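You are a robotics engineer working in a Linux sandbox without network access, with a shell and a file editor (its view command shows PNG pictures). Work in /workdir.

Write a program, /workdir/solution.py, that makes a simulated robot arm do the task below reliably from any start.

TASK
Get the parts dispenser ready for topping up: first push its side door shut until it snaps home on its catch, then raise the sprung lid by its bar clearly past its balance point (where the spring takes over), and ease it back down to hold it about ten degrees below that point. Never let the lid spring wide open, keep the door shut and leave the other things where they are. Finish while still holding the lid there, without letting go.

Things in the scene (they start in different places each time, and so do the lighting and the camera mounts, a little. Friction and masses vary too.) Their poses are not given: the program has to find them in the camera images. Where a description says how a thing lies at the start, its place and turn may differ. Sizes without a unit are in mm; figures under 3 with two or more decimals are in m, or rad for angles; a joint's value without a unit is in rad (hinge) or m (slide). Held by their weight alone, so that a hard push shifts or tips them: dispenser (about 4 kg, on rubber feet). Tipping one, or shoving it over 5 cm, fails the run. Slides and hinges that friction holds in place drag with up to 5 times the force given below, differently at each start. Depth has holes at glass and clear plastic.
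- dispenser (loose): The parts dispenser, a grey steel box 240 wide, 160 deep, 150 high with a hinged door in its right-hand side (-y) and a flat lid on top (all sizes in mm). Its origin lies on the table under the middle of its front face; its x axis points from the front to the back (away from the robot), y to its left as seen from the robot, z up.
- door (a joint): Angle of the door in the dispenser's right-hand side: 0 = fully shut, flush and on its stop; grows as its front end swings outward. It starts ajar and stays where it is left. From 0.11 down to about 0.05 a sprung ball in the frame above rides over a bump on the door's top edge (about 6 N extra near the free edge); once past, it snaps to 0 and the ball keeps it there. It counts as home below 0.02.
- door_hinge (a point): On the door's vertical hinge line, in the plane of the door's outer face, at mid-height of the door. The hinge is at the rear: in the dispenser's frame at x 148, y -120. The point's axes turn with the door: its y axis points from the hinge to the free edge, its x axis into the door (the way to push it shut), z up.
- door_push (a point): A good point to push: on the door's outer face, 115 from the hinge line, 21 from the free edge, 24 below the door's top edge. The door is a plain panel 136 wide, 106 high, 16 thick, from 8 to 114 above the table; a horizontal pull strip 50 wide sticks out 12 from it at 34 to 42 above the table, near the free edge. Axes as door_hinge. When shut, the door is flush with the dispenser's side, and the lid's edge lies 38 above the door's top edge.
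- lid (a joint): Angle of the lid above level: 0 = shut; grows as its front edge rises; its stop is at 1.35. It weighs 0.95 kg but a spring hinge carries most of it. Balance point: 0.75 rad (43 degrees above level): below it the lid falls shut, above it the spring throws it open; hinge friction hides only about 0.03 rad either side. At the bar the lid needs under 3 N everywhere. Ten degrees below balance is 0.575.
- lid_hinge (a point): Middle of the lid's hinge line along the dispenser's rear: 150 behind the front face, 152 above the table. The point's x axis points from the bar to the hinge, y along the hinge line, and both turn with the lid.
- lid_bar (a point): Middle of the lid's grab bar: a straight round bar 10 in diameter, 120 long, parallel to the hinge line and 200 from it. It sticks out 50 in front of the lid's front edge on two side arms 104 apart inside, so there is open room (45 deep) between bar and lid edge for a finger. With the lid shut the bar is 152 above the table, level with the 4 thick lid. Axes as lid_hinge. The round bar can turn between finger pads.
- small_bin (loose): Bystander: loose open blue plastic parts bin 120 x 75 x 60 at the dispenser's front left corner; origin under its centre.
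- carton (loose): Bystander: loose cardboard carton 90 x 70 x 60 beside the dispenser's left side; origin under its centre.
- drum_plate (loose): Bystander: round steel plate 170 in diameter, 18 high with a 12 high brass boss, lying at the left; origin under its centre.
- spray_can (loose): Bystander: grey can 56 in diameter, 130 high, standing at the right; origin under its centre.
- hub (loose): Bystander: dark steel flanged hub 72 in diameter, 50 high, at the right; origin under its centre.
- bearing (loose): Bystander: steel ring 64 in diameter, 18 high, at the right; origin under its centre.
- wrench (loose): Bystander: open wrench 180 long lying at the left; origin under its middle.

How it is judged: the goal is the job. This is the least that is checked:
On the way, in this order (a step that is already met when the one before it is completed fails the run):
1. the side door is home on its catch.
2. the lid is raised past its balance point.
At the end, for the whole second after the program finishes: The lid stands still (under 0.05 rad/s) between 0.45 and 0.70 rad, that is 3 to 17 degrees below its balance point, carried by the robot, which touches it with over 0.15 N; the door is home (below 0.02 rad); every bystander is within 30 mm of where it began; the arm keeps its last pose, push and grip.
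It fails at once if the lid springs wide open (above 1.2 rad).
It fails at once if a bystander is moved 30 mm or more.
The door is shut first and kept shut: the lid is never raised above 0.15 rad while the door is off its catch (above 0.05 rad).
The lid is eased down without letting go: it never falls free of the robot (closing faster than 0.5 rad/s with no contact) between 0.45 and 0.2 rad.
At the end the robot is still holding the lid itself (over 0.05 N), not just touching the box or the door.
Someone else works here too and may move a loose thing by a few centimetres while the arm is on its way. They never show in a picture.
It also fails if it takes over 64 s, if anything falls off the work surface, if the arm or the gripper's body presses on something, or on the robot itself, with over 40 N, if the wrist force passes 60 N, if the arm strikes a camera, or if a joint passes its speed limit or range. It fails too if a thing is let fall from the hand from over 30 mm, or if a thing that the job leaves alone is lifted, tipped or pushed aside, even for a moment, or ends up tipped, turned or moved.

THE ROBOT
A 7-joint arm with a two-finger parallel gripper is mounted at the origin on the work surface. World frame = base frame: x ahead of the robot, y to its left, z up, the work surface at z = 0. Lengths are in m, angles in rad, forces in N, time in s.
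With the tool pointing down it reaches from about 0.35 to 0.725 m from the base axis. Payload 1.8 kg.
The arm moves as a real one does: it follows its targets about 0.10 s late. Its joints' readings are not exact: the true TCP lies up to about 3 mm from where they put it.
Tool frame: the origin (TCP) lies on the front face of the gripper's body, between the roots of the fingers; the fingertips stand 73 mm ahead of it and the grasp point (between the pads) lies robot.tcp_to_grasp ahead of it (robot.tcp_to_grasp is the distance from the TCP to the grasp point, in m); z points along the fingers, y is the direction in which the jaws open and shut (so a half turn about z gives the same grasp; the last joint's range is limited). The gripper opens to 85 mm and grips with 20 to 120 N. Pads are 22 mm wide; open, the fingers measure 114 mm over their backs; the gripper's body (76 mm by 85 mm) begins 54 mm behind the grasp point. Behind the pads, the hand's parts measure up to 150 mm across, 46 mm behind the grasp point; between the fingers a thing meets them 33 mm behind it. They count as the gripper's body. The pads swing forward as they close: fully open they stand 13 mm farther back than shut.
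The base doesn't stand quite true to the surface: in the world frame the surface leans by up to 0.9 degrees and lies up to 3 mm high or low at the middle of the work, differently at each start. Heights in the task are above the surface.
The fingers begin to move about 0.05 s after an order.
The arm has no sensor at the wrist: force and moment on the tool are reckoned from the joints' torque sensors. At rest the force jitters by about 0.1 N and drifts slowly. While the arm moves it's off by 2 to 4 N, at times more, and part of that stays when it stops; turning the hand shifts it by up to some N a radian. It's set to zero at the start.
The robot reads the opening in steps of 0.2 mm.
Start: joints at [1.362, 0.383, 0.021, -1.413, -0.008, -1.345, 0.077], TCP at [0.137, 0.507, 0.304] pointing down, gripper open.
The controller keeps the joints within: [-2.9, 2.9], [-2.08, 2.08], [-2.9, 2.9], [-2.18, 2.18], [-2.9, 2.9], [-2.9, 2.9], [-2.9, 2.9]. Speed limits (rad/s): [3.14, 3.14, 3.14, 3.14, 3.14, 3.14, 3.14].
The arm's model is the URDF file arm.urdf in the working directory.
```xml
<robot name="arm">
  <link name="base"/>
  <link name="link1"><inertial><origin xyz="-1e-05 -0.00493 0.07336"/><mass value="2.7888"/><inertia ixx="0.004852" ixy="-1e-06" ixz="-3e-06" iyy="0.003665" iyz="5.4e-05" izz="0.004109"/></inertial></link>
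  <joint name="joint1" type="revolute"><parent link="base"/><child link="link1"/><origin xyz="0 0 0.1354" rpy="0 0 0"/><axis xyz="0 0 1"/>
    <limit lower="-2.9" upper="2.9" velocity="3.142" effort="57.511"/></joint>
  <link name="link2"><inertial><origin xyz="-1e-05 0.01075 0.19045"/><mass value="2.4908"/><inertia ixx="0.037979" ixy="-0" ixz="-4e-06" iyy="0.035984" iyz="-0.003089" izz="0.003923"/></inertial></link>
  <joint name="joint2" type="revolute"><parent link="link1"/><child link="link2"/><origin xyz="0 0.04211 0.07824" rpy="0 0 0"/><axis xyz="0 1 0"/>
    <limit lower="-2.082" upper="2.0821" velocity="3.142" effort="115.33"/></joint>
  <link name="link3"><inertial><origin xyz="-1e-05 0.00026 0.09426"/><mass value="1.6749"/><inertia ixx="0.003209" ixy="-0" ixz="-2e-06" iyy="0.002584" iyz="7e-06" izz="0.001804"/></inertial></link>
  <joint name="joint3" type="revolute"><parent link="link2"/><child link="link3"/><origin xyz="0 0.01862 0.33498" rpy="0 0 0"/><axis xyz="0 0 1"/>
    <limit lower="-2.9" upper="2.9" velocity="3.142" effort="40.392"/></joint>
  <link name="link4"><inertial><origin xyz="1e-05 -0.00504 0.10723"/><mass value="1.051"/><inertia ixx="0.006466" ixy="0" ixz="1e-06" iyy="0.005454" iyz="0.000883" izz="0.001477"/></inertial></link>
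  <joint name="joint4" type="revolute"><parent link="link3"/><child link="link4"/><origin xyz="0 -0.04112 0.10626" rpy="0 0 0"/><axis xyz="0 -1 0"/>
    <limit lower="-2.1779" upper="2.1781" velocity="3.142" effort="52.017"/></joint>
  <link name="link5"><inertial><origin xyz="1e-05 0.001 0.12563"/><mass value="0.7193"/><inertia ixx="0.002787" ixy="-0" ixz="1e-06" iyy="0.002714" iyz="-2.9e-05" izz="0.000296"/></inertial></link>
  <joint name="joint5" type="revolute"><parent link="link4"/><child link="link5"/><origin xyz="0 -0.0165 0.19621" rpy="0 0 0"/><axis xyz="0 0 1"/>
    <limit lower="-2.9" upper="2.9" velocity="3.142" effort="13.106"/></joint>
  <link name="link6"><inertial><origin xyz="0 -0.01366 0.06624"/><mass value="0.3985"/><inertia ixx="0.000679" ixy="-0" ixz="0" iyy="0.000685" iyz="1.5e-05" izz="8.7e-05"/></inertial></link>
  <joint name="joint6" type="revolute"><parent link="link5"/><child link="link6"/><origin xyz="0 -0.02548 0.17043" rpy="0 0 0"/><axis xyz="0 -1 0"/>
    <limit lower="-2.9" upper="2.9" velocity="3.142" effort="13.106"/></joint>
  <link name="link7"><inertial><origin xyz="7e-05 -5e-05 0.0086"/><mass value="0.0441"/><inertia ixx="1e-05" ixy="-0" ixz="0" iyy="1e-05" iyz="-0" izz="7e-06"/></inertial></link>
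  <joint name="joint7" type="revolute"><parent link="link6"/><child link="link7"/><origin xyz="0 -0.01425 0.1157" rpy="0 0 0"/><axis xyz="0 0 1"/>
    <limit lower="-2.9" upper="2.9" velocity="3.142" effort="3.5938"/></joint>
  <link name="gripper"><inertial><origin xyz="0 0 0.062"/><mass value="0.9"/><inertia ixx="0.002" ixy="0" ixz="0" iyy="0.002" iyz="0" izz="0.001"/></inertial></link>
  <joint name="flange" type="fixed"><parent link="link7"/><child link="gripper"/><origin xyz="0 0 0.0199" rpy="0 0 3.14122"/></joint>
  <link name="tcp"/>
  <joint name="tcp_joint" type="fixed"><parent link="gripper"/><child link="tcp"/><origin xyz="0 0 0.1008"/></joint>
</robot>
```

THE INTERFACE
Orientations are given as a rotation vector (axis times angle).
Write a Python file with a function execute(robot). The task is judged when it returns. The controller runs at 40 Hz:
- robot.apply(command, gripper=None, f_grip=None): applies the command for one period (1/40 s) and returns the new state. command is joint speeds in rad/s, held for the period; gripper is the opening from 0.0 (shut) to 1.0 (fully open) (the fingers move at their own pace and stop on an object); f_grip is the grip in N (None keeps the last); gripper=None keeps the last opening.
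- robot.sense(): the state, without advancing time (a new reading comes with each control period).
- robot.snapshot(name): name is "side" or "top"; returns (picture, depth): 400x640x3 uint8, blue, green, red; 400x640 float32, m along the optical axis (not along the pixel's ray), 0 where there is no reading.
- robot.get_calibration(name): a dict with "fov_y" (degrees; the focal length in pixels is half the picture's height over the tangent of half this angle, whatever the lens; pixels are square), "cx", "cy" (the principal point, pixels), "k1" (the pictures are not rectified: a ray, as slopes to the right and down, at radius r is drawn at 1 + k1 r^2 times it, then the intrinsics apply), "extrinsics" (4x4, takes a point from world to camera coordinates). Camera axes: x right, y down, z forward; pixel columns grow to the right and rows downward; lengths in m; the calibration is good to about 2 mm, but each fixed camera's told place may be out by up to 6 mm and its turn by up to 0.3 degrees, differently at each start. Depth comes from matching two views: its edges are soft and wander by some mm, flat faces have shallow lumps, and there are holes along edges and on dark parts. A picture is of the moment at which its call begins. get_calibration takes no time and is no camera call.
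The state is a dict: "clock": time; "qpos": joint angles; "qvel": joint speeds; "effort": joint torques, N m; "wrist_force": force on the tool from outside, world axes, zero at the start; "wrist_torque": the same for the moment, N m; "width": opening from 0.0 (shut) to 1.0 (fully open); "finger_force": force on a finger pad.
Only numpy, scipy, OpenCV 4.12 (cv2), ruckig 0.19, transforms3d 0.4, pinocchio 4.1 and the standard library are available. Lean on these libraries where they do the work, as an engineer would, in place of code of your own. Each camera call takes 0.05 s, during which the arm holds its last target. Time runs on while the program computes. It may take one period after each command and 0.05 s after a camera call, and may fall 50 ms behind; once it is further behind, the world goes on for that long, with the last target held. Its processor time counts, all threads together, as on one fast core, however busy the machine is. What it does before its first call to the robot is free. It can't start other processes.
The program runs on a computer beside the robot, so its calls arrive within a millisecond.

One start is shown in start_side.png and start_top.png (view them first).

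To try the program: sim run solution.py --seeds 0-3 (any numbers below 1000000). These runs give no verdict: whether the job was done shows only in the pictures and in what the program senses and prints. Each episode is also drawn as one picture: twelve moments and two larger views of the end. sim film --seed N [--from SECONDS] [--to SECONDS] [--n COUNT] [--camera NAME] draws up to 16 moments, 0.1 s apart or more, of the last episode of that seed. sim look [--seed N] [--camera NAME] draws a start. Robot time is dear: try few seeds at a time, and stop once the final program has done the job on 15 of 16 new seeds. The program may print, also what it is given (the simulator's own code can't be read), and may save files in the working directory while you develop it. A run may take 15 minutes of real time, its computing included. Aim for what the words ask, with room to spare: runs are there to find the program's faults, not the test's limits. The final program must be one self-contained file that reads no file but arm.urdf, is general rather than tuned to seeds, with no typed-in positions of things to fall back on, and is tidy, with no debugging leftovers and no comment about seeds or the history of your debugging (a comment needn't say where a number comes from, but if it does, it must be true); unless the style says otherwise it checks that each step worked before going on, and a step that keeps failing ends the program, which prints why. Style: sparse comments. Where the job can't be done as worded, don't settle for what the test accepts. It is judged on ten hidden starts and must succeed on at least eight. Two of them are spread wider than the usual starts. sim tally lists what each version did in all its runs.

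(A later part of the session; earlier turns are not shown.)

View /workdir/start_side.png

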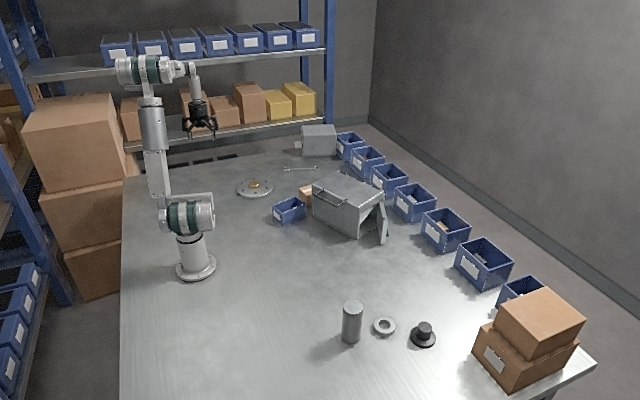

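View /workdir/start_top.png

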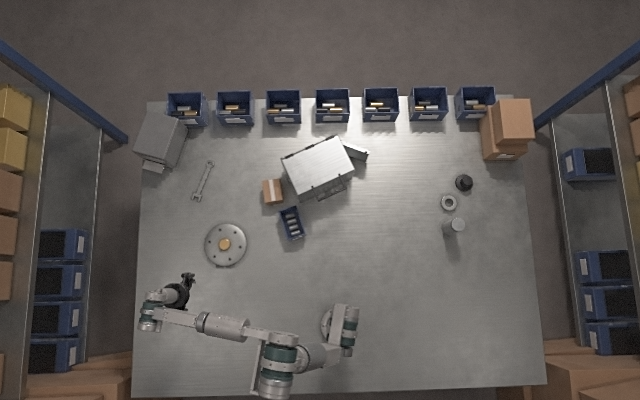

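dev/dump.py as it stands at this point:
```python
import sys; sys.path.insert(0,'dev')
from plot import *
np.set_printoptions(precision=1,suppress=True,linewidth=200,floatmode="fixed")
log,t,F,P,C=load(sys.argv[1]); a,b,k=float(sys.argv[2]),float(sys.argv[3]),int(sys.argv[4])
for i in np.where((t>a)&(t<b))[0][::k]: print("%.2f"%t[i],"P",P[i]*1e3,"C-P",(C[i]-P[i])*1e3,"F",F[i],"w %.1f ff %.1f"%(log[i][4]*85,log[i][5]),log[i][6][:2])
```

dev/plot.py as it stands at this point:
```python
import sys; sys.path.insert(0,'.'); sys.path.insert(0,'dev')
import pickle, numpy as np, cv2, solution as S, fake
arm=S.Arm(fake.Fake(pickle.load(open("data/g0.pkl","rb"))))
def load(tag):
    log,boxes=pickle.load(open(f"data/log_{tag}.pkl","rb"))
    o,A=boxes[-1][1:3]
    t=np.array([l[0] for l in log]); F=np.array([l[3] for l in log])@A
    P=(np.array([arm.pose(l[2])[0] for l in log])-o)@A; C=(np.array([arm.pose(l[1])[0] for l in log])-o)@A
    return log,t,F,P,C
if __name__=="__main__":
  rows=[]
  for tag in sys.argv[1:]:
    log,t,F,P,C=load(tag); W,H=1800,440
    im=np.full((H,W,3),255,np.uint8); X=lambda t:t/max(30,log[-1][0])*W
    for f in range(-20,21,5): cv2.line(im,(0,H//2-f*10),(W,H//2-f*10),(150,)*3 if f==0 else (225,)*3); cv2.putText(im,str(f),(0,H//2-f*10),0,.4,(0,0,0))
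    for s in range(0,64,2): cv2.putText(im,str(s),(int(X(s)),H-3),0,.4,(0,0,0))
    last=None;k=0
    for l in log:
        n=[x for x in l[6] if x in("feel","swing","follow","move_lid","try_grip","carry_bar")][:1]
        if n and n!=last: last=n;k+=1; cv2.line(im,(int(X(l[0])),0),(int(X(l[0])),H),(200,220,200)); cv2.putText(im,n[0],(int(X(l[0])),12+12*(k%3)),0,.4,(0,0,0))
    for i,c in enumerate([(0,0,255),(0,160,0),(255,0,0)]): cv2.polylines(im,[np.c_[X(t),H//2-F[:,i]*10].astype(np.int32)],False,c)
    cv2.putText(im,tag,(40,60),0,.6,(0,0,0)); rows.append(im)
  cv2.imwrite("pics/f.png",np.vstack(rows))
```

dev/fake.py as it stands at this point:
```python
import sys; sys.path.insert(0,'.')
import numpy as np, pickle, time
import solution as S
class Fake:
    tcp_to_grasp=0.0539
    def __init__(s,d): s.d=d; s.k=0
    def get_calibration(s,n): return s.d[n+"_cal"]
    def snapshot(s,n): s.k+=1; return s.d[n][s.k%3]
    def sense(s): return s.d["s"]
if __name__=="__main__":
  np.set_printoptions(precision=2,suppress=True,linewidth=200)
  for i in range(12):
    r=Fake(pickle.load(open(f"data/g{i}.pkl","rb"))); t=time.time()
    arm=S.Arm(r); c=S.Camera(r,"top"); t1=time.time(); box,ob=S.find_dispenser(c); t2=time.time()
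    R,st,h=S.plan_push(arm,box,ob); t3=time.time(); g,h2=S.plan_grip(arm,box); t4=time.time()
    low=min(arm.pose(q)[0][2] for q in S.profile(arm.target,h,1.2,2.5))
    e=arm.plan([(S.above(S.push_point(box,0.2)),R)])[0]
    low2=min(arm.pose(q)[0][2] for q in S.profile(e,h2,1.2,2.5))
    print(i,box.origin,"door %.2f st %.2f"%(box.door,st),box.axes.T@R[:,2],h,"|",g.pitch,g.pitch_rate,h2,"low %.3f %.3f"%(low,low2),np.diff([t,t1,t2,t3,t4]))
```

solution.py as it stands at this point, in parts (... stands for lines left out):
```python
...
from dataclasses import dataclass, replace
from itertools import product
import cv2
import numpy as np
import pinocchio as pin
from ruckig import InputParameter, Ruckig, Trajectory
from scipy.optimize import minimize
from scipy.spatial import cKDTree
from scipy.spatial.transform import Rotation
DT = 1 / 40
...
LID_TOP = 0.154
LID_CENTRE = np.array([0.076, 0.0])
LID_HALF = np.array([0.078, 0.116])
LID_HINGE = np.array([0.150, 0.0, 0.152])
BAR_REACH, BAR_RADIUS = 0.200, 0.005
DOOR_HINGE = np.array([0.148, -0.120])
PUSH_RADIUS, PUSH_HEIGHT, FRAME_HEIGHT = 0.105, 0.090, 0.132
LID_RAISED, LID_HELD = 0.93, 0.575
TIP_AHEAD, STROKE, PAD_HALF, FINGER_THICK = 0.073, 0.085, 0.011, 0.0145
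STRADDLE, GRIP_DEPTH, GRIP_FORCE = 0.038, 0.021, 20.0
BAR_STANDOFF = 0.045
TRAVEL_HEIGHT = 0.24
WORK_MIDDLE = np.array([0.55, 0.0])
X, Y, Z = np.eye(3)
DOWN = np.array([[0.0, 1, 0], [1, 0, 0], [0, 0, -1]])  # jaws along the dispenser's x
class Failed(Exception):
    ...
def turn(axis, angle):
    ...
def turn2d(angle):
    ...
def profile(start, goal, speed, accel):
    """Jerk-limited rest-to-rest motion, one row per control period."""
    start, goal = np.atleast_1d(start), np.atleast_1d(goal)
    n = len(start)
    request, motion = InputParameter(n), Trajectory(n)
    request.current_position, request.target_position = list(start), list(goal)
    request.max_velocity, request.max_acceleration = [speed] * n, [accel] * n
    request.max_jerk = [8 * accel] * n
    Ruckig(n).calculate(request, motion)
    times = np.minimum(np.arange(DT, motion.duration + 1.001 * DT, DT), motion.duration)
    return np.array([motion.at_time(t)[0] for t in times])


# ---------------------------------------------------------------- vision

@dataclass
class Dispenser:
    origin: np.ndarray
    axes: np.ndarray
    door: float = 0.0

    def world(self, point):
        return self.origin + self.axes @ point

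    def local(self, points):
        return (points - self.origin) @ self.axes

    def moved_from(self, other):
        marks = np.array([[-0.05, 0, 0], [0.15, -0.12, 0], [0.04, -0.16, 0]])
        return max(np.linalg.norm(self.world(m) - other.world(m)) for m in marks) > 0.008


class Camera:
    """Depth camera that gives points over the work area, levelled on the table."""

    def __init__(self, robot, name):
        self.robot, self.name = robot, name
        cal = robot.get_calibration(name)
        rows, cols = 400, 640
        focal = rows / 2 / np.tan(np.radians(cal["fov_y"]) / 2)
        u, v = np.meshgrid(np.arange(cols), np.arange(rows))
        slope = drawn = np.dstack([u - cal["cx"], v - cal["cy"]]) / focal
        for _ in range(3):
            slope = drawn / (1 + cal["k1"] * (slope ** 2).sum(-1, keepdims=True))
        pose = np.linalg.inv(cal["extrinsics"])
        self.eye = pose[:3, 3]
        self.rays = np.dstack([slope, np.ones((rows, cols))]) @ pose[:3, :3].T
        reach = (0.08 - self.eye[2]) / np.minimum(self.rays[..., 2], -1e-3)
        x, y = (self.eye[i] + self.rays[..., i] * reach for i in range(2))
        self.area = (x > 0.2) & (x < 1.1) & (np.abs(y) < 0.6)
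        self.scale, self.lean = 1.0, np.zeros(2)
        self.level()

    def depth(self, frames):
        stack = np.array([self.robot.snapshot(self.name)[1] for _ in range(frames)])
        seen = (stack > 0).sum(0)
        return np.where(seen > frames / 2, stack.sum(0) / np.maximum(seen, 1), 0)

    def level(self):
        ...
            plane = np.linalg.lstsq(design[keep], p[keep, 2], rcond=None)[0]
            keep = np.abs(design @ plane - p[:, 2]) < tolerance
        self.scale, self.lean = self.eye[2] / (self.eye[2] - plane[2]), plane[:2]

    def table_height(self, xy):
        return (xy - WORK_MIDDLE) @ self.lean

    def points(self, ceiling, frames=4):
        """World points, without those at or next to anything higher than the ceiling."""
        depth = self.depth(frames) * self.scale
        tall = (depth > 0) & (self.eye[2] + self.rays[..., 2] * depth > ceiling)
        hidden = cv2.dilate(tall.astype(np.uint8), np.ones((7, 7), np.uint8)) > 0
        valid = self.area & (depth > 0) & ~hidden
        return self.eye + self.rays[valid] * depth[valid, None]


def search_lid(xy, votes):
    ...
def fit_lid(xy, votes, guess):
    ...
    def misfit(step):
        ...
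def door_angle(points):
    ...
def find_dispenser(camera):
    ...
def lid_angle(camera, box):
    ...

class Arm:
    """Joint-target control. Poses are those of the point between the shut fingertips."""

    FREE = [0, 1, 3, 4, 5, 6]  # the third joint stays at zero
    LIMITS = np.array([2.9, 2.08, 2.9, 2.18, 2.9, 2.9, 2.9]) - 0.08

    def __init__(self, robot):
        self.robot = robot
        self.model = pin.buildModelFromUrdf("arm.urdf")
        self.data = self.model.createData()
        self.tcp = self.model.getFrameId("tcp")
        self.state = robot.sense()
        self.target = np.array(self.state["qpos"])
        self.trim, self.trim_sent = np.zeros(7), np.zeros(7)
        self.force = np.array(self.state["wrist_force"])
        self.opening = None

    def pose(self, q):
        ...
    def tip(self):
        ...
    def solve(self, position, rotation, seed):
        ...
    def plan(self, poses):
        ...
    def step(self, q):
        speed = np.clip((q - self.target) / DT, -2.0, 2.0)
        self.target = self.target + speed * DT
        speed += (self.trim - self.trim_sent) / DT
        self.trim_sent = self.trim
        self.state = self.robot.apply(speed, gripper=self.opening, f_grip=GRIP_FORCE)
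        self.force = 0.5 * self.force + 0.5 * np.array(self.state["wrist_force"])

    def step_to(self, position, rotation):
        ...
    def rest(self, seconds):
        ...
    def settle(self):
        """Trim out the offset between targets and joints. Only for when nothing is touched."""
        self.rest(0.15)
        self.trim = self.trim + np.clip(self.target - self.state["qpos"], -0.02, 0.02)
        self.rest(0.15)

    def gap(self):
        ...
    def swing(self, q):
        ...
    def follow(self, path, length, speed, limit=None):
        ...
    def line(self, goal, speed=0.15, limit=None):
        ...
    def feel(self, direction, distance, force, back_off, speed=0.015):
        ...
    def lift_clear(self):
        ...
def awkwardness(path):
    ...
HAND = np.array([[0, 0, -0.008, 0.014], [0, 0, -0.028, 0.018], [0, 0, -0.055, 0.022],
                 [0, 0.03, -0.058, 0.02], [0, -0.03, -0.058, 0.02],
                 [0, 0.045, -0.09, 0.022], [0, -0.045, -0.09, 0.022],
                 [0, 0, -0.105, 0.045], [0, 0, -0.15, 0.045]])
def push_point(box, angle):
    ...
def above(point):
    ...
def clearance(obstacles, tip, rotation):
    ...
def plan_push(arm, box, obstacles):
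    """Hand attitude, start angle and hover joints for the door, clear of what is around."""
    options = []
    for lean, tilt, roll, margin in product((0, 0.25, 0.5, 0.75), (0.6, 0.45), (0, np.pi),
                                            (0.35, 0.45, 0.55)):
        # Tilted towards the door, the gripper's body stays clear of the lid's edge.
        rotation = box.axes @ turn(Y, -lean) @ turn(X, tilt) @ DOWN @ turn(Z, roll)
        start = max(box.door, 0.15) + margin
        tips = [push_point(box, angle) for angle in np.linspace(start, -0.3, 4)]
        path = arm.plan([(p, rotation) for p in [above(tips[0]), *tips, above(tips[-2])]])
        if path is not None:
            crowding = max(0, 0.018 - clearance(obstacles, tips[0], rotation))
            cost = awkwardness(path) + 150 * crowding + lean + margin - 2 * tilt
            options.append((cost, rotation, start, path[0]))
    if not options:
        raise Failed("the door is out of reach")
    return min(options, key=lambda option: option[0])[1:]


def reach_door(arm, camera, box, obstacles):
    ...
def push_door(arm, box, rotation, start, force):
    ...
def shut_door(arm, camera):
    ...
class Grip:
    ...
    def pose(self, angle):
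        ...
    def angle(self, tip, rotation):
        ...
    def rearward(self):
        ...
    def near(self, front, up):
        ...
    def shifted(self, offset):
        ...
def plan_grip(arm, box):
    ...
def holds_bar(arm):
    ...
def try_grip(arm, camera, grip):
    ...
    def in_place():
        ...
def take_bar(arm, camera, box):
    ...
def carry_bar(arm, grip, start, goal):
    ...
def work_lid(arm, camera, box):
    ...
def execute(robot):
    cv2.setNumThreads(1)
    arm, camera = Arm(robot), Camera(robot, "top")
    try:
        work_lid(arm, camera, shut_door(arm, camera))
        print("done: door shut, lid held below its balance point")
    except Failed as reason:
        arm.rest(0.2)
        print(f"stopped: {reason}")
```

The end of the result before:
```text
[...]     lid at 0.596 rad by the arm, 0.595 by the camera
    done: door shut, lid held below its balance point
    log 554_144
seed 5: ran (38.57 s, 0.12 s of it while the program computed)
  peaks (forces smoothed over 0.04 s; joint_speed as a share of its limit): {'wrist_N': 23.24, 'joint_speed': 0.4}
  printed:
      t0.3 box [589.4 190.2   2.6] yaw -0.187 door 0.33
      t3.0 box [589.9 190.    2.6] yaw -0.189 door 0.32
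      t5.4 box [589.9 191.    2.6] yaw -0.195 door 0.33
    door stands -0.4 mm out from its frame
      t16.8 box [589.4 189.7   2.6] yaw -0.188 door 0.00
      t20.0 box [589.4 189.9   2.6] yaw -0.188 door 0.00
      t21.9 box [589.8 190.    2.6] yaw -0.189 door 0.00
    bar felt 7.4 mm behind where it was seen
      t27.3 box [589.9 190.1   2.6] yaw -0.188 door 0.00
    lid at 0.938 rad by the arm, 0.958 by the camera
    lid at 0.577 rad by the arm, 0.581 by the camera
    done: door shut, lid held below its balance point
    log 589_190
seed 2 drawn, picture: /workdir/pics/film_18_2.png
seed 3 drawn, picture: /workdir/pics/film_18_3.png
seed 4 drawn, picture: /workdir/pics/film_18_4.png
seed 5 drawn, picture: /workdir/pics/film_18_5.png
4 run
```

```bash
cd /workdir; python3 dev/plot.py 587_56 481_74 554_144 589_190
cat > dev/grip.py <<'E'
import sys; sys.path.insert(0,'dev')
from plot import *
np.set_printoptions(precision=1,suppress=True,linewidth=200,floatmode="fixed")
for tag in sys.argv[1:]:
    log,t,F,P,C=load(tag)
    i=[k for k,l in enumerate(log) if "carry_bar" in l[6]][0]
    print(tag,"pre-close C-P",(C[i-40]-P[i-40])*1e3,"shift on close",(P[i-1]-P[i-40])*1e3,"dF",F[i-1]-F[i-40],"arc max",np.linalg.norm(F[i:],axis=1).max().round(1),"end F",F[-1],"end ptp",np.ptp(P[-20:],axis=0)*1e3, "gap %.1f ff %.1f"%(log[-1][4]*85,log[-1][5]))
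E
python3 dev/grip.py 587_56 481_74 554_144 589_190; python3 dev/dump.py 589_190 7 16.5 6
```

View /workdir/pics/f.png

View /workdir/pics/film_18_4.png

```text
587_56 pre-close C-P [ 0.2 -0.4  0.0] shift on close [-0.7 -0.1 -0.2] dF [-1.7 -0.6  1.9] arc max 8.9 end F [ 5.7  1.6 -2.1] end ptp [0.0 0.1 0.0] gap 9.1 ff 19.5
481_74 pre-close C-P [ 0.1 -0.2  0.0] shift on close [-0.9 -0.0  0.0] dF [0.1 0.6 0.1] arc max 8.7 end F [ 5.8  0.3 -2.9] end ptp [0.0 0.1 0.0] gap 9.1 ff 19.6
554_144 pre-close C-P [-0.0 -0.2  0.0] shift on close [-0.9 -0.0  0.0] dF [-0.2 -0.6  0.3] arc max 10.0 end F [-1.6  2.5  5.4] end ptp [0.0 0.0 0.0] gap 9.1 ff 20.1
589_190 pre-close C-P [ 0.1 -0.2  0.0] shift on close [-0.9 -0.1 -0.1] dF [-0.3 -0.2  0.8] arc max 10.4 end F [ 4.1  4.9 -0.9] end ptp [0.0 0.0 0.1] gap 9.1 ff 19.9
7.02 P [  52.0 -165.3   89.8] C-P [-0.3  3.9  0.2] F [ 4.0 -6.0 -1.1] w -0.0 ff 0.3 ['step_to', 'feel']
7.17 P [  51.5 -162.5   89.7] C-P [0.3 3.3 0.3] F [ 2.5 -7.3 -0.5] w 0.0 ff 0.6 ['step_to', 'feel']
7.32 P [  51.1 -159.4   89.4] C-P [0.6 2.5 0.6] F [ 1.7 -7.9 -0.9] w 0.0 ff 0.6 ['step_to', 'feel']
7.47 P [  51.1 -156.6   89.3] C-P [0.7 1.9 0.7] F [ 1.4 -7.8 -1.5] w 0.0 ff 0.6 ['step_to', 'feel']
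7.62 P [  51.2 -154.1   89.4] C-P [0.5 1.7 0.6] F [ 1.4 -7.8 -2.1] w 0.0 ff 0.6 ['step_to', 'feel']
7.77 P [  51.3 -151.7   89.5] C-P [0.4 1.5 0.5] F [ 1.3 -7.7 -2.0] w 0.0 ff 0.6 ['step_to', 'feel']
7.92 P [  51.4 -149.3   89.7] C-P [0.3 1.4 0.3] F [ 1.0 -7.7 -2.2] w 0.0 ff 0.6 ['step_to', 'feel']
8.07 P [  51.5 -147.0   89.8] C-P [0.2 1.3 0.2] F [ 1.2 -7.4 -2.0] w 0.0 ff 0.6 ['step_to', 'feel']
8.22 P [  51.5 -144.7   89.8] C-P [0.2 1.3 0.2] F [ 0.6 -7.4 -1.8] w 0.0 ff 0.6 ['step_to', 'feel']
8.37 P [  51.6 -142.4   89.9] C-P [0.2 1.2 0.1] F [ 1.2 -7.1 -1.5] w 0.0 ff 0.6 ['step_to', 'feel']
8.52 P [  51.6 -140.1   89.9] C-P [0.2 1.2 0.1] F [ 1.5 -6.8 -1.5] w 0.0 ff 0.6 ['step_to', 'feel']
8.67 P [  51.5 -137.9   89.9] C-P [0.2 1.2 0.1] F [ 1.5 -6.7 -1.2] w 0.0 ff 0.6 ['step_to', 'feel']
8.82 P [  52.0 -137.4   89.8] C-P [-0.2  3.0  0.2] F [ 1.2 -7.1 -0.7] w 0.0 ff 0.7 ['step_to', 'feel']
8.97 P [  52.4 -137.4   89.6] C-P [-0.7  5.3  0.4] F [ 0.9 -7.3 -0.5] w 0.0 ff 0.7 ['step_to', 'feel']
9.12 P [  52.4 -136.8   89.5] C-P [-0.7  6.9  0.5] F [ 1.2 -9.3  2.0] w 0.0 ff 2.0 ['step_to', 'feel']
9.27 P [  52.4 -136.5   89.4] C-P [-0.6  8.8  0.6] F [  0.9 -11.4   4.2] w 0.0 ff 3.1 ['step_to', 'feel']
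9.42 P [  52.3 -136.3   89.4] C-P [-0.6 10.8  0.6] F [  0.9 -13.1   5.8] w 0.0 ff 3.9 ['step_to', 'feel']
9.57 P [  52.3 -136.0   89.4] C-P [-0.6 12.8  0.6] F [  0.6 -14.7   6.7] w 0.0 ff 4.5 ['step_to', 'feel']
9.72 P [  52.1 -132.8   89.5] C-P [-0.3 11.8  0.5] F [  0.9 -12.1   3.1] w 0.0 ff 3.2 ['step_to', 'feel']
9.87 P [  52.4 -125.7   89.9] C-P [-0.7  7.0  0.1] F [  2.1 -11.6   4.6] w -0.0 ff 3.8 ['step_to', 'feel']
10.02 P [  52.5 -125.7   89.9] C-P [-0.8  9.3  0.1] F [  2.2 -13.4   6.1] w -0.0 ff 4.3 ['step_to', 'feel']
10.17 P [  52.5 -125.6   89.8] C-P [-0.8 11.5  0.2] F [  1.6 -15.4   8.6] w -0.0 ff 5.4 ['step_to', 'feel']
10.32 P [  52.5 -125.6   89.8] C-P [-0.8 13.7  0.2] F [  1.4 -17.0   9.9] w -0.0 ff 6.0 ['step_to', 'feel']
10.47 P [  52.5 -125.6   89.8] C-P [-0.8 15.9  0.2] F [  1.2 -17.9  11.3] w -0.0 ff 6.7 ['step_to', 'feel']
10.62 P [  52.5 -125.6   89.7] C-P [-0.8 18.2  0.3] F [  1.1 -19.2  12.6] w -0.0 ff 7.3 ['step_to', 'feel']
10.77 P [  52.5 -125.6   89.7] C-P [-0.8 20.4  0.3] F [  1.0 -20.7  14.2] w -0.0 ff 8.0 ['step_to', 'feel']
10.92 P [  52.5 -125.6   89.7] C-P [-0.8 20.6  0.3] F [  0.8 -21.4  15.1] w -0.0 ff 8.4 ['step_to', 'follow']
11.07 P [  52.5 -125.6   89.8] C-P [-0.8 13.8  0.2] F [  1.0 -20.4  13.3] w -0.0 ff 7.9 ['step_to', 'follow']
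11.22 P [  52.6 -125.9   90.3] C-P [-0.9  0.3 -0.3] F [ 2.3 -9.7 -2.6] w 0.0 ff 2.5 ['step_to', 'follow']
11.37 P [  52.4 -126.0   93.5] C-P [ -0.7 -11.7  -3.5] F [ 3.8 -4.8 -2.7] w 0.0 ff 0.1 ['step_to', 'follow']
11.52 P [  49.7 -128.3   92.0] C-P [  2.1 -13.1  -2.0] F [ 3.4 -4.5 -2.0] w 0.0 ff 0.0 ['step_to', 'follow']
11.67 P [  49.7 -134.2   90.4] C-P [ 2.0 -7.3 -0.4] F [ 2.5 -3.9 -1.0] w 0.0 ff 0.0 ['rest', 'follow']
11.82 P [  50.4 -138.7   89.8] C-P [ 1.3 -2.8  0.8] F [ 1.2 -4.3 -1.3] w 0.0 ff 0.0 ['step_to', 'follow']
11.97 P [  50.2 -139.7   90.5] C-P [ 1.5 -1.8  6.8] F [ 1.6 -3.8 -1.2] w 0.0 ff 0.0 ['step_to', 'follow']
12.12 P [  50.5 -141.2   99.8] C-P [ 1.2 -0.4 12.0] F [ 3.1 -5.4 -2.9] w 0.0 ff 0.0 ['step_to', 'follow']
12.27 P [  51.5 -141.2  117.0] C-P [ 0.3 -0.3  8.8] F [ 2.4 -4.9 -1.7] w 0.0 ff 0.0 ['step_to', 'follow']
12.42 P [  51.8 -141.4  128.8] C-P [-0.0 -0.2  2.9] F [ 2.3 -5.0 -1.9] w 0.0 ff 0.0 ['step_to', 'follow']
12.57 P [  51.6 -141.6  131.6] C-P [0.2 0.0 0.4] F [ 2.1 -4.9 -2.5] w 0.0 ff 0.0 ['rest', 'follow']
12.72 P [  51.5 -141.5  131.6] C-P [0.3 0.8 0.4] F [ 2.1 -5.0 -2.3] w 0.0 ff 0.0 ['step_to', 'feel']
12.87 P [  51.3 -141.5  131.4] C-P [0.5 3.0 0.6] F [ 2.2 -5.2 -2.2] w 0.0 ff 0.0 ['step_to', 'feel']
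13.02 P [  51.6 -138.9  131.8] C-P [0.2 2.6 0.2] F [ 2.4 -5.6 -1.9] w 0.0 ff 0.0 ['step_to', 'feel']
13.17 P [  51.7 -135.9  132.0] C-P [0.0 1.9 0.0] F [ 2.2 -6.1 -1.9] w 0.0 ff 0.0 ['step_to', 'feel']
13.32 P [  51.8 -133.3  132.0] C-P [-0.0  1.5  0.0] F [ 2.9 -6.2 -2.0] w 0.0 ff 0.0 ['step_to', 'feel']
13.47 P [  51.8 -130.9  132.0] C-P [-0.1  1.3 -0.0] F [ 2.7 -6.7 -2.1] w 0.0 ff 0.0 ['step_to', 'feel']
13.62 P [  51.9 -128.5  132.1] C-P [-0.1  1.3 -0.1] F [ 2.6 -6.4 -2.3] w 0.0 ff 0.0 ['step_to', 'feel']
13.77 P [  51.9 -126.3  132.1] C-P [-0.2  1.2 -0.1] F [ 2.7 -6.4 -2.4] w 0.0 ff 0.0 ['step_to', 'feel']
13.92 P [  52.0 -126.0  131.9] C-P [-0.3  3.3  0.1] F [ 2.1 -7.0 -1.5] w 0.0 ff 0.5 ['step_to', 'feel']
14.07 P [  52.6 -126.0  131.8] C-P [-0.9  5.5  0.2] F [ 1.8 -7.5 -1.2] w 0.0 ff 0.5 ['step_to', 'feel']
14.22 P [  52.6 -126.0  131.8] C-P [-0.8  7.8  0.2] F [ 1.5 -7.8 -0.1] w 0.0 ff 0.9 ['step_to', 'feel']
14.37 P [  52.6 -125.9  131.6] C-P [-0.8  9.9  0.4] F [  1.4 -11.1   3.2] w -0.0 ff 2.7 ['step_to', 'feel']
14.52 P [  52.6 -125.9  131.6] C-P [-0.8  8.1  0.4] F [  1.2 -12.1   3.8] w -0.0 ff 3.2 ['step_to', 'follow']
14.67 P [  52.6 -126.0  131.8] C-P [-0.9 -1.3  0.2] F [ 1.3 -8.5 -1.6] w 0.0 ff 1.4 ['step_to', 'follow']
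14.82 P [  52.3 -125.9  134.1] C-P [ -0.5 -13.7  -2.1] F [ 2.4 -5.6 -2.2] w 0.0 ff 0.4 ['step_to', 'follow']
14.97 P [  51.0 -132.8  134.7] C-P [  0.7 -12.8  -2.7] F [ 2.2 -3.6  0.1] w 0.0 ff 0.0 ['step_to', 'follow']
15.12 P [  51.8 -143.2  133.7] C-P [-0.1 -2.8 -1.7] F [ 1.2 -4.2 -0.7] w 0.0 ff 0.0 ['rest', 'follow']
15.27 P [  51.9 -145.5  132.8] C-P [-0.1 -0.4 -0.7] F [ 1.3 -4.0 -0.9] w 0.0 ff 0.0 ['step_to', 'follow']
15.42 P [  50.4 -142.2  132.8] C-P [ 1.4 -3.7  3.3] F [ 1.9 -4.2 -1.8] w 0.0 ff 0.0 ['step_to', 'follow']
15.57 P [  50.0 -145.5  136.5] C-P [ 1.7 -0.2 12.3] F [ 2.4 -4.6 -3.2] w 0.0 ff 0.0 ['step_to', 'follow']
15.72 P [  50.9 -145.1  154.8] C-P [ 0.7 -0.3 14.7] F [ 2.2 -5.0 -2.6] w 0.0 ff 0.0 ['step_to', 'follow']
15.87 P [  51.3 -144.1  178.4] C-P [ 0.3 -1.0 13.6] F [ 2.2 -3.9 -1.6] w 0.0 ff 0.0 ['step_to', 'follow']
16.02 P [  51.3 -144.4  201.4] C-P [ 0.2 -0.5 12.8] F [ 2.0 -5.3 -2.2] w 0.0 ff 0.0 ['step_to', 'follow']
16.17 P [  51.4 -144.5  222.1] C-P [ 0.0 -0.1  8.8] F [ 2.8 -5.8 -2.5] w 0.0 ff 0.0 ['step_to', 'follow']
16.32 P [  51.3 -144.6  234.9] C-P [0.1 0.1 3.8] F [ 2.7 -5.1 -2.1] w 0.0 ff 0.0 ['step_to', 'follow']
16.47 P [  51.3 -144.5  239.0] C-P [ 0.1 -0.0  0.5] F [ 3.5 -5.3 -2.5] w 0.0 ff 0.0 ['rest', 'follow']
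```

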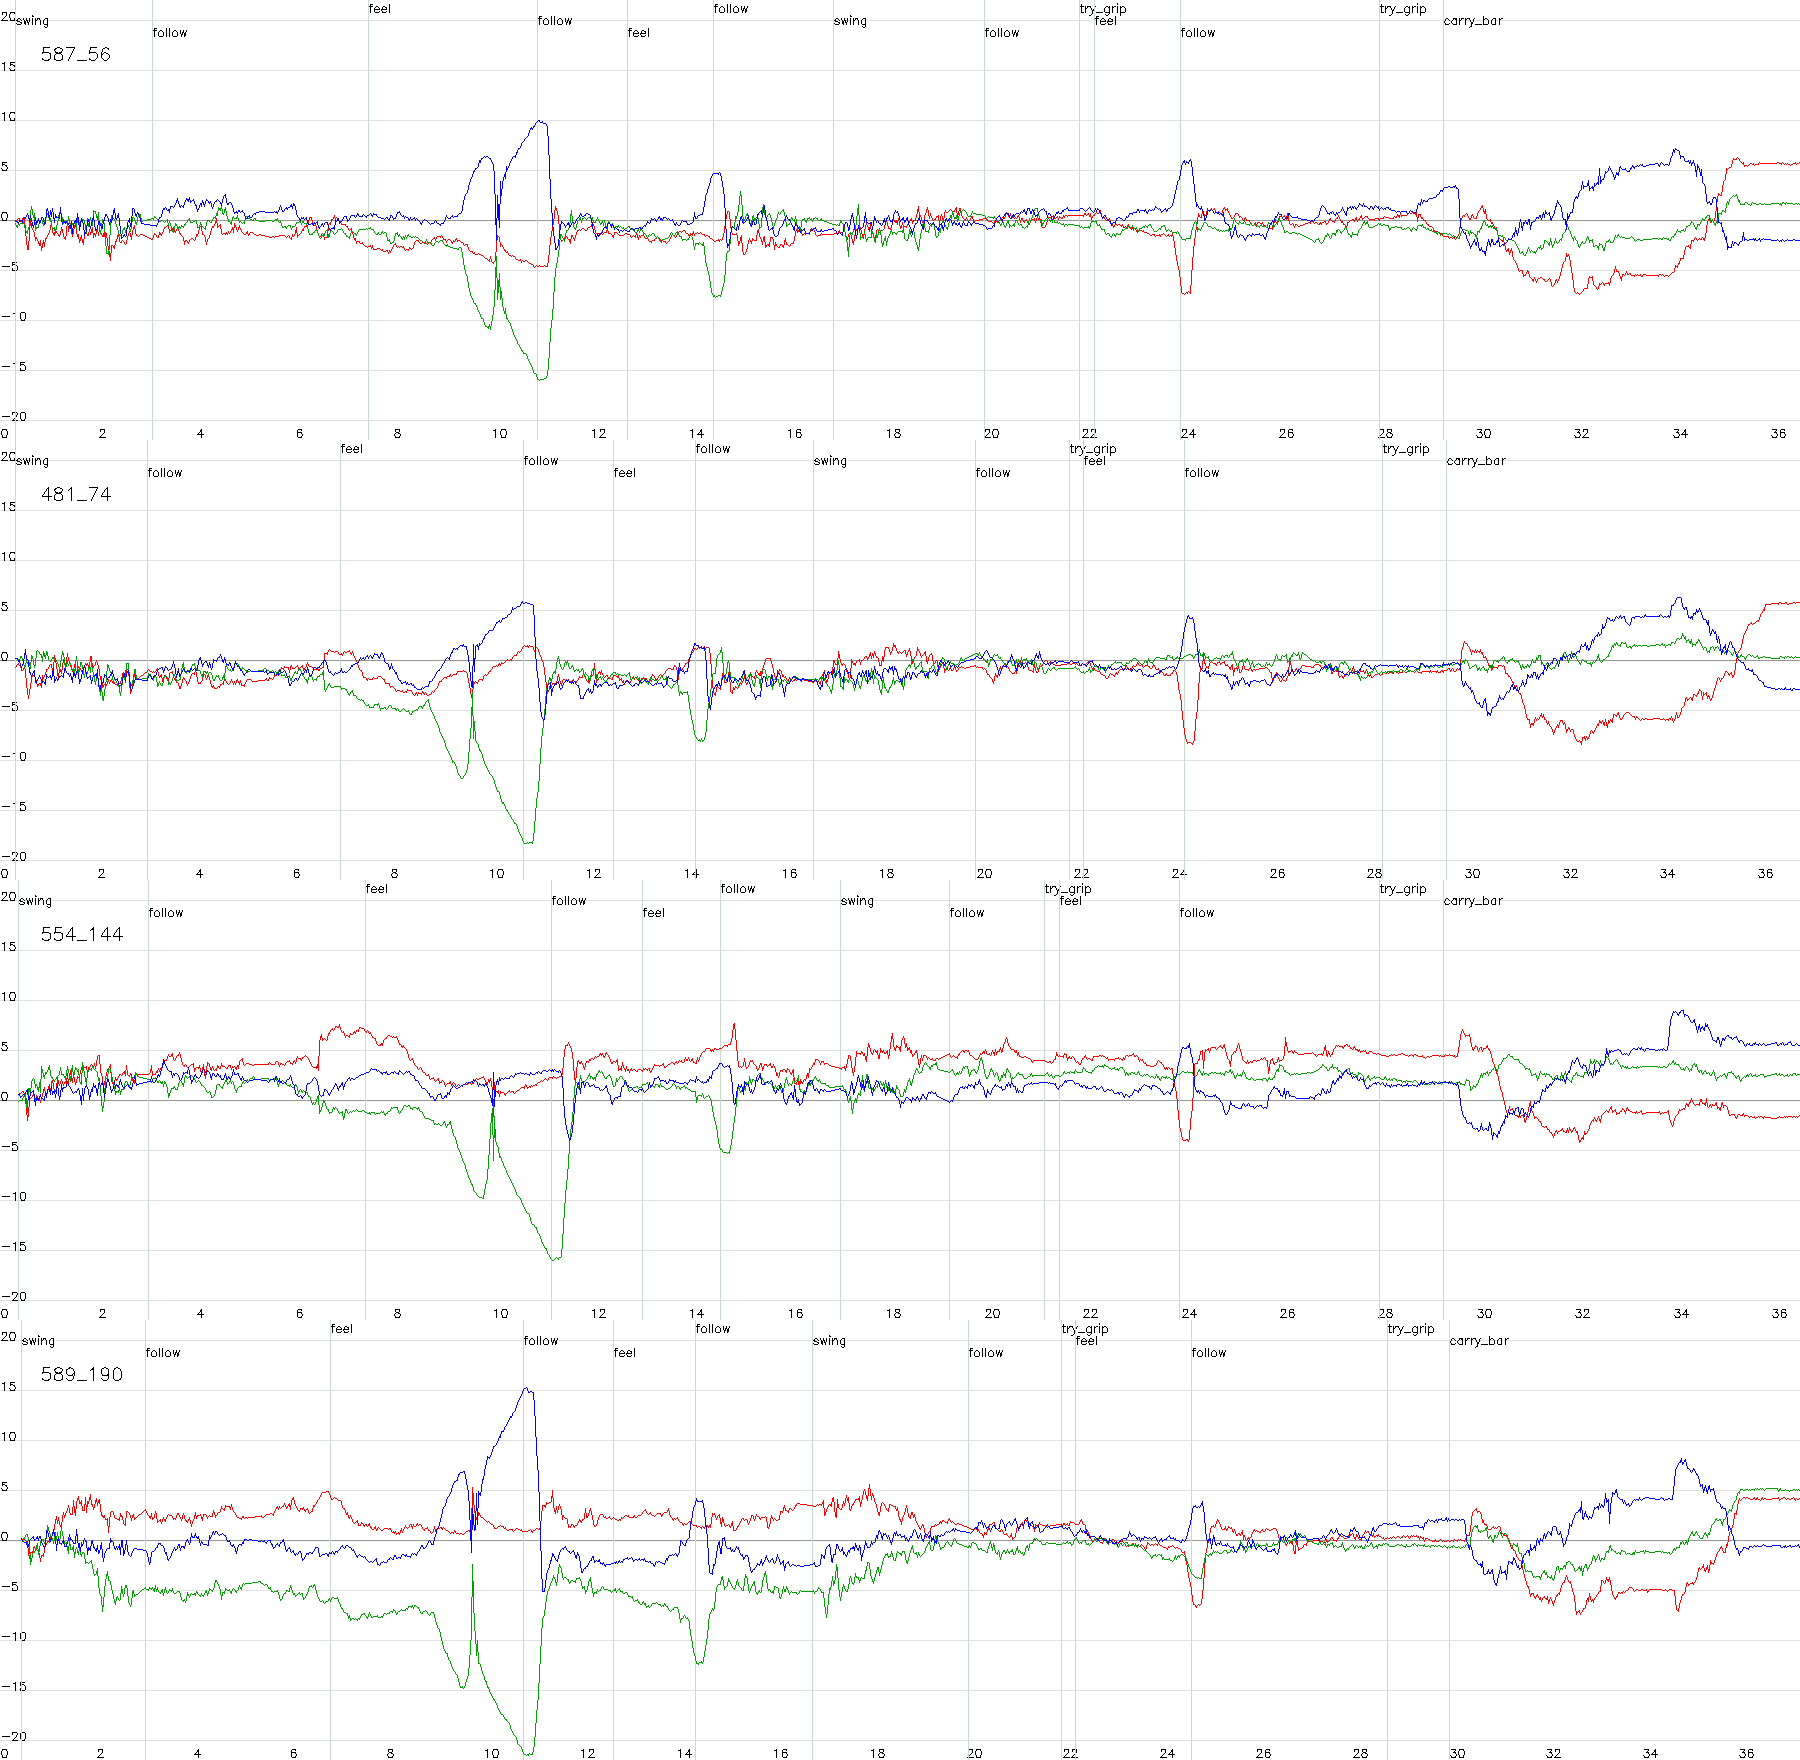

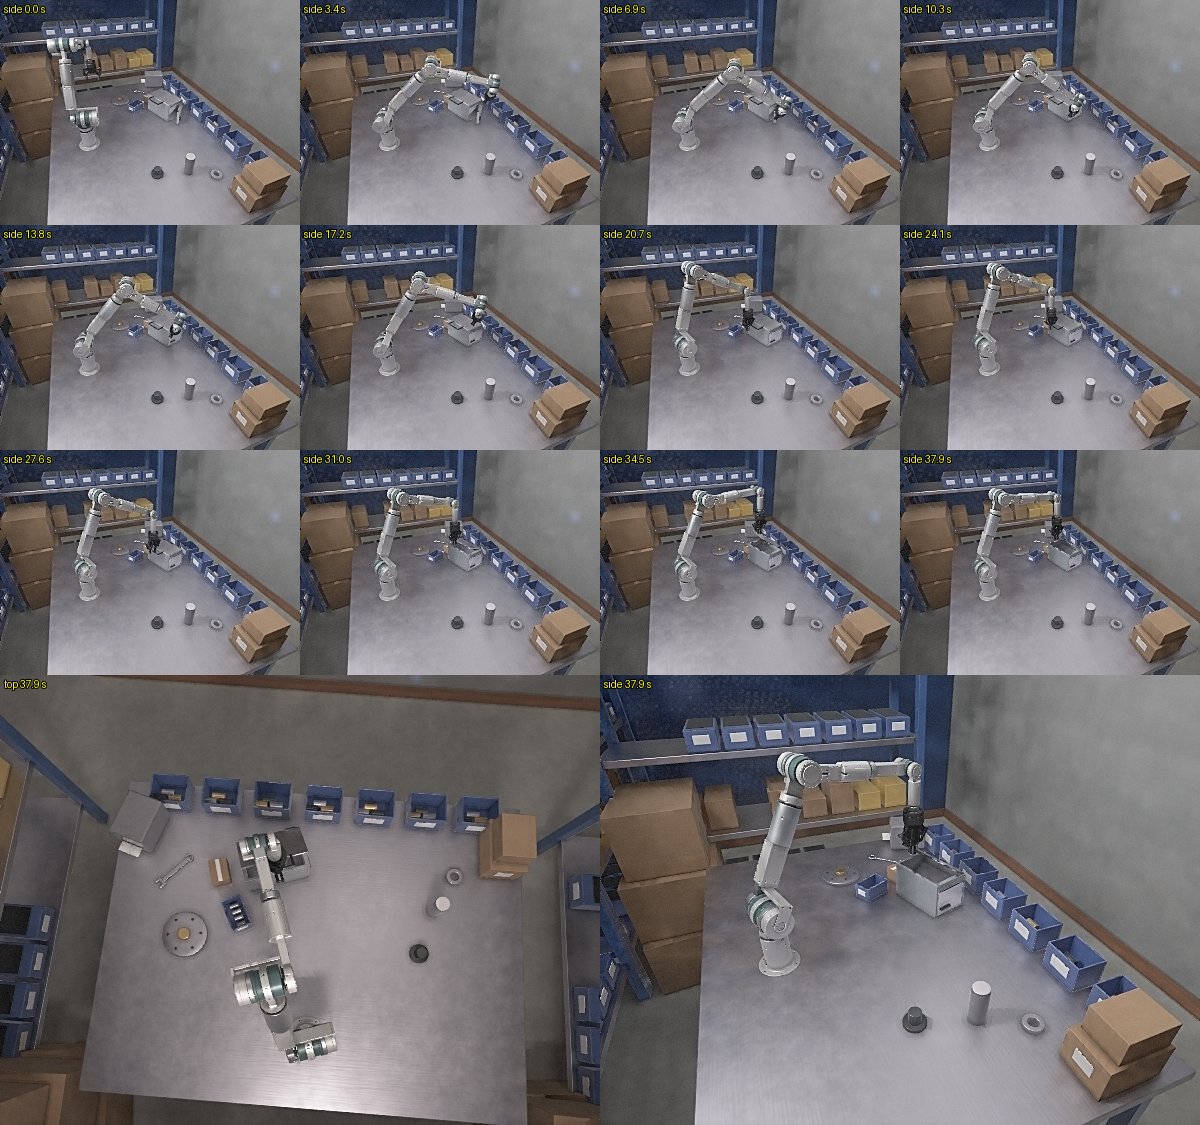

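```bash
cd /workdir; python3 - <<'E'
s=open("solution.py").read()
def sub(a,b):
    global s
    assert s.count(a)==1,a
    s=s.replace(a,b)
sub("""        self.force = np.array(self.state["wrist_force"])
        self.opening""","""        self.force, self.force_zero = np.array(self.state["wrist_force"]), np.zeros(3)
        self.opening""")
sub("""0.5 * np.array(self.state["wrist_force"])""","""0.5 * (self.state["wrist_force"] - self.force_zero)""")
sub('''        """Trim out the offset between targets and joints. Only for when nothing is touched."""''',
    '''        """Trim out the joints' offset and zero the force. Only for when nothing is touched."""''')
sub("""-0.02, 0.02)
        self.rest(0.15)
""","""-0.02, 0.02)
        self.rest(0.15)
        self.force, self.force_zero = np.zeros(3), self.force_zero + self.force
""")
sub("(0.35, 0.45, 0.55)):","(0.25, 0.35, 0.45, 0.55)):")
sub("cost = awkwardness(path) + 150 * crowding + lean + margin - 2 * tilt","cost = awkwardness(path) + 150 * crowding + lean + 3 * abs(margin - 0.35) - 2 * tilt")
sub("product((0, 0.25, 0.5, 0.75), (0.6, 0.45)","product((0, 0.25, 0.5, 0.75, 1), (0.6, 0.45)")
sub("""    def __init__(self, robot, name):
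        self.robot, self.name = robot, name
        cal = robot.get_calibration(name)""","""    def __init__(self, robot):
        self.robot = robot
        cal = robot.get_calibration("top")""")
sub("snapshot(self.name)",'snapshot("top")')
sub('Camera(robot, "top")','Camera(robot)')
sub('"""Depth camera that gives points','"""The top camera: gives points')
sub("def points(self, ceiling, frames=4):","def points(self, ceiling):")
sub("self.depth(frames) * self.scale","self.depth(4) * self.scale")
open("solution.py","w").write(s)
E
sed -i 's/S.Camera(r,"top")/S.Camera(r)/' dev/fake.py
cat > dev/wide.py <<'E'
import sys; sys.path.insert(0,'.'); sys.path.insert(0,'dev')
import numpy as np, pickle, solution as S, fake
from scipy.spatial import cKDTree
np.set_printoptions(precision=2,suppress=True,linewidth=200)
r=fake.Fake(pickle.load(open("data/g0.pkl","rb"))); arm=S.Arm(r)
b,ob=S.find_dispenser(S.Camera(r)); bins=ob.data[ob.data[:,0]>0.78]; print("bins from x",np.percentile(bins[abs(bins[:,1])<.4,0],1),"top",np.percentile(bins[abs(bins[:,1])<.4,2],99))
rng=np.random.default_rng(0); bad=0; N=300; lows=[]
for k in range(N):
    o=np.array([rng.uniform(.43,.66),rng.uniform(-.14,.26),0]); yaw=rng.uniform(-.85,.65); a=rng.uniform(.2,1.1)
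    box=S.Dispenser(o,S.turn(S.Z,yaw),a)
    if max(box.world(np.array([.16,y,0]))[0] for y in(-.12,.12))>.82: continue
    pts=[box.world(np.r_[S.DOOR_HINGE+S.turn2d(a)@(-u,v),.114]) for u in np.arange(0,.137,.004) for v in(0,.008)]
    pts+=[box.world(np.array([u,-.118,.154])) for u in np.arange(0,.16,.004)]
    tree=cKDTree(np.vstack([bins,pts]))
    try:
        R,st,h=S.plan_push(arm,box,tree); g,h2=S.plan_grip(arm,box)
        room=S.clearance(tree,S.push_point(box,st),R)
        e=arm.plan([(S.above(S.push_point(box,0.2)),R)])[0]
        low=min(arm.pose(q)[0][2] for q in np.vstack([S.profile(arm.target,h,1.2,2.5)[::3],S.profile(e,h2,1.2,2.5)[::3]])); lows.append(low)
        if room<.008 or low<.19 or h[3]>-.45: print(o,"yaw %.2f door %.2f st %.2f room %.3f low %.3f"%(yaw,a,st,room,low),box.axes.T@R[:,2],h)
    except S.Failed as e: bad+=1; print(o,"yaw %.2f door %.2f"%(yaw,a),e)
print(bad,len(lows),min(lows))
E
OMP_NUM_THREADS=1 python3 dev/wide.py
```

```text
bins from x 0.8306690779285937 top 0.09315576585281692
[0.57 0.01 0.  ] yaw 0.65 door 1.08 the door is out of reach
[ 0.54 -0.05  0.  ] yaw 0.35 door 1.03 st 1.48 room 0.006 low 0.209 [ 0.69  0.56 -0.45] [-0.61  1.11  0.   -0.46  1.11 -1.64  0.32]
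[ 0.6  -0.13  0.  ] yaw 0.29 door 0.66 st 1.01 room 0.017 low 0.208 [ 0.76  0.43 -0.49] [-0.71  1.1   0.   -0.45  1.06 -1.54  0.32]
[0.52 0.22 0.  ] yaw -0.79 door 0.94 the door is out of reach
[0.53 0.19 0.  ] yaw -0.84 door 0.53 the door is out of reach
[ 0.5  -0.07  0.  ] yaw 0.47 door 0.93 st 1.38 room 0.005 low 0.206 [ 0.76  0.43 -0.49] [-0.62  0.96  0.   -0.72  1.06 -1.55  0.16]
[ 0.55 -0.1   0.  ] yaw 0.62 door 0.71 the door is out of reach
[0.44 0.15 0.  ] yaw -0.72 door 0.56 the door is out of reach
[ 0.63 -0.11  0.  ] yaw 0.21 door 0.91 st 1.26 room 0.002 low 0.205 [ 0.76  0.43 -0.49] [-0.65  1.14  0.   -0.37  1.05 -1.44  0.43]
[ 0.52 -0.14  0.  ] yaw 0.27 door 0.97 st 1.42 room 0.003 low 0.208 [ 0.76  0.43 -0.49] [-0.75  1.01  0.   -0.63  1.07 -1.51  0.23]
[0.62 0.13 0.  ] yaw 0.41 door 0.88 st 1.23 room 0.002 low 0.204 [ 0.76  0.43 -0.49] [-0.33  0.9   0.   -0.84  1.09 -1.21  0.27]
[0.48 0.24 0.  ] yaw -0.71 door 0.20 the door is out of reach
[ 0.59 -0.06  0.  ] yaw 0.61 door 0.80 the door is out of reach
[0.59 0.05 0.  ] yaw 0.65 door 0.90 st 1.15 room -0.001 low 0.209 [ 0.76  0.43 -0.49] [-0.38  1.17  0.   -0.29  1.06 -1.61  0.38]
[ 0.62 -0.07  0.  ] yaw 0.43 door 1.00 the door is out of reach
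[0.6  0.03 0.  ] yaw 0.62 door 0.59 st 0.94 room 0.021 low 0.209 [ 0.76  0.43 -0.49] [-0.42  1.12  0.   -0.39  1.06 -1.59  0.32]
[ 0.5  -0.08  0.  ] yaw 0.64 door 1.03 st 1.48 room -0.001 low 0.213 [ 0.76  0.43 -0.49] [-0.55  1.16  0.   -0.31  1.07 -1.74  0.29]
[0.5  0.19 0.  ] yaw -0.72 door 1.02 the door is out of reach
[ 0.52 -0.12  0.  ] yaw 0.60 door 0.67 st 1.02 room 0.016 low 0.214 [ 0.76  0.43 -0.49] [-0.66  1.16  0.   -0.31  1.07 -1.8   0.26]
[0.49 0.24 0.  ] yaw -0.68 door 0.89 the door is out of reach
[ 0.62 -0.09  0.  ] yaw 0.45 door 0.67 the door is out of reach
[0.5  0.17 0.  ] yaw -0.82 door 0.32 the door is out of reach
[0.45 0.09 0.  ] yaw -0.71 door 0.33 the door is out of reach
[ 0.57 -0.1   0.  ] yaw 0.46 door 1.06 the door is out of reach
14 242 0.19908555414383433
```

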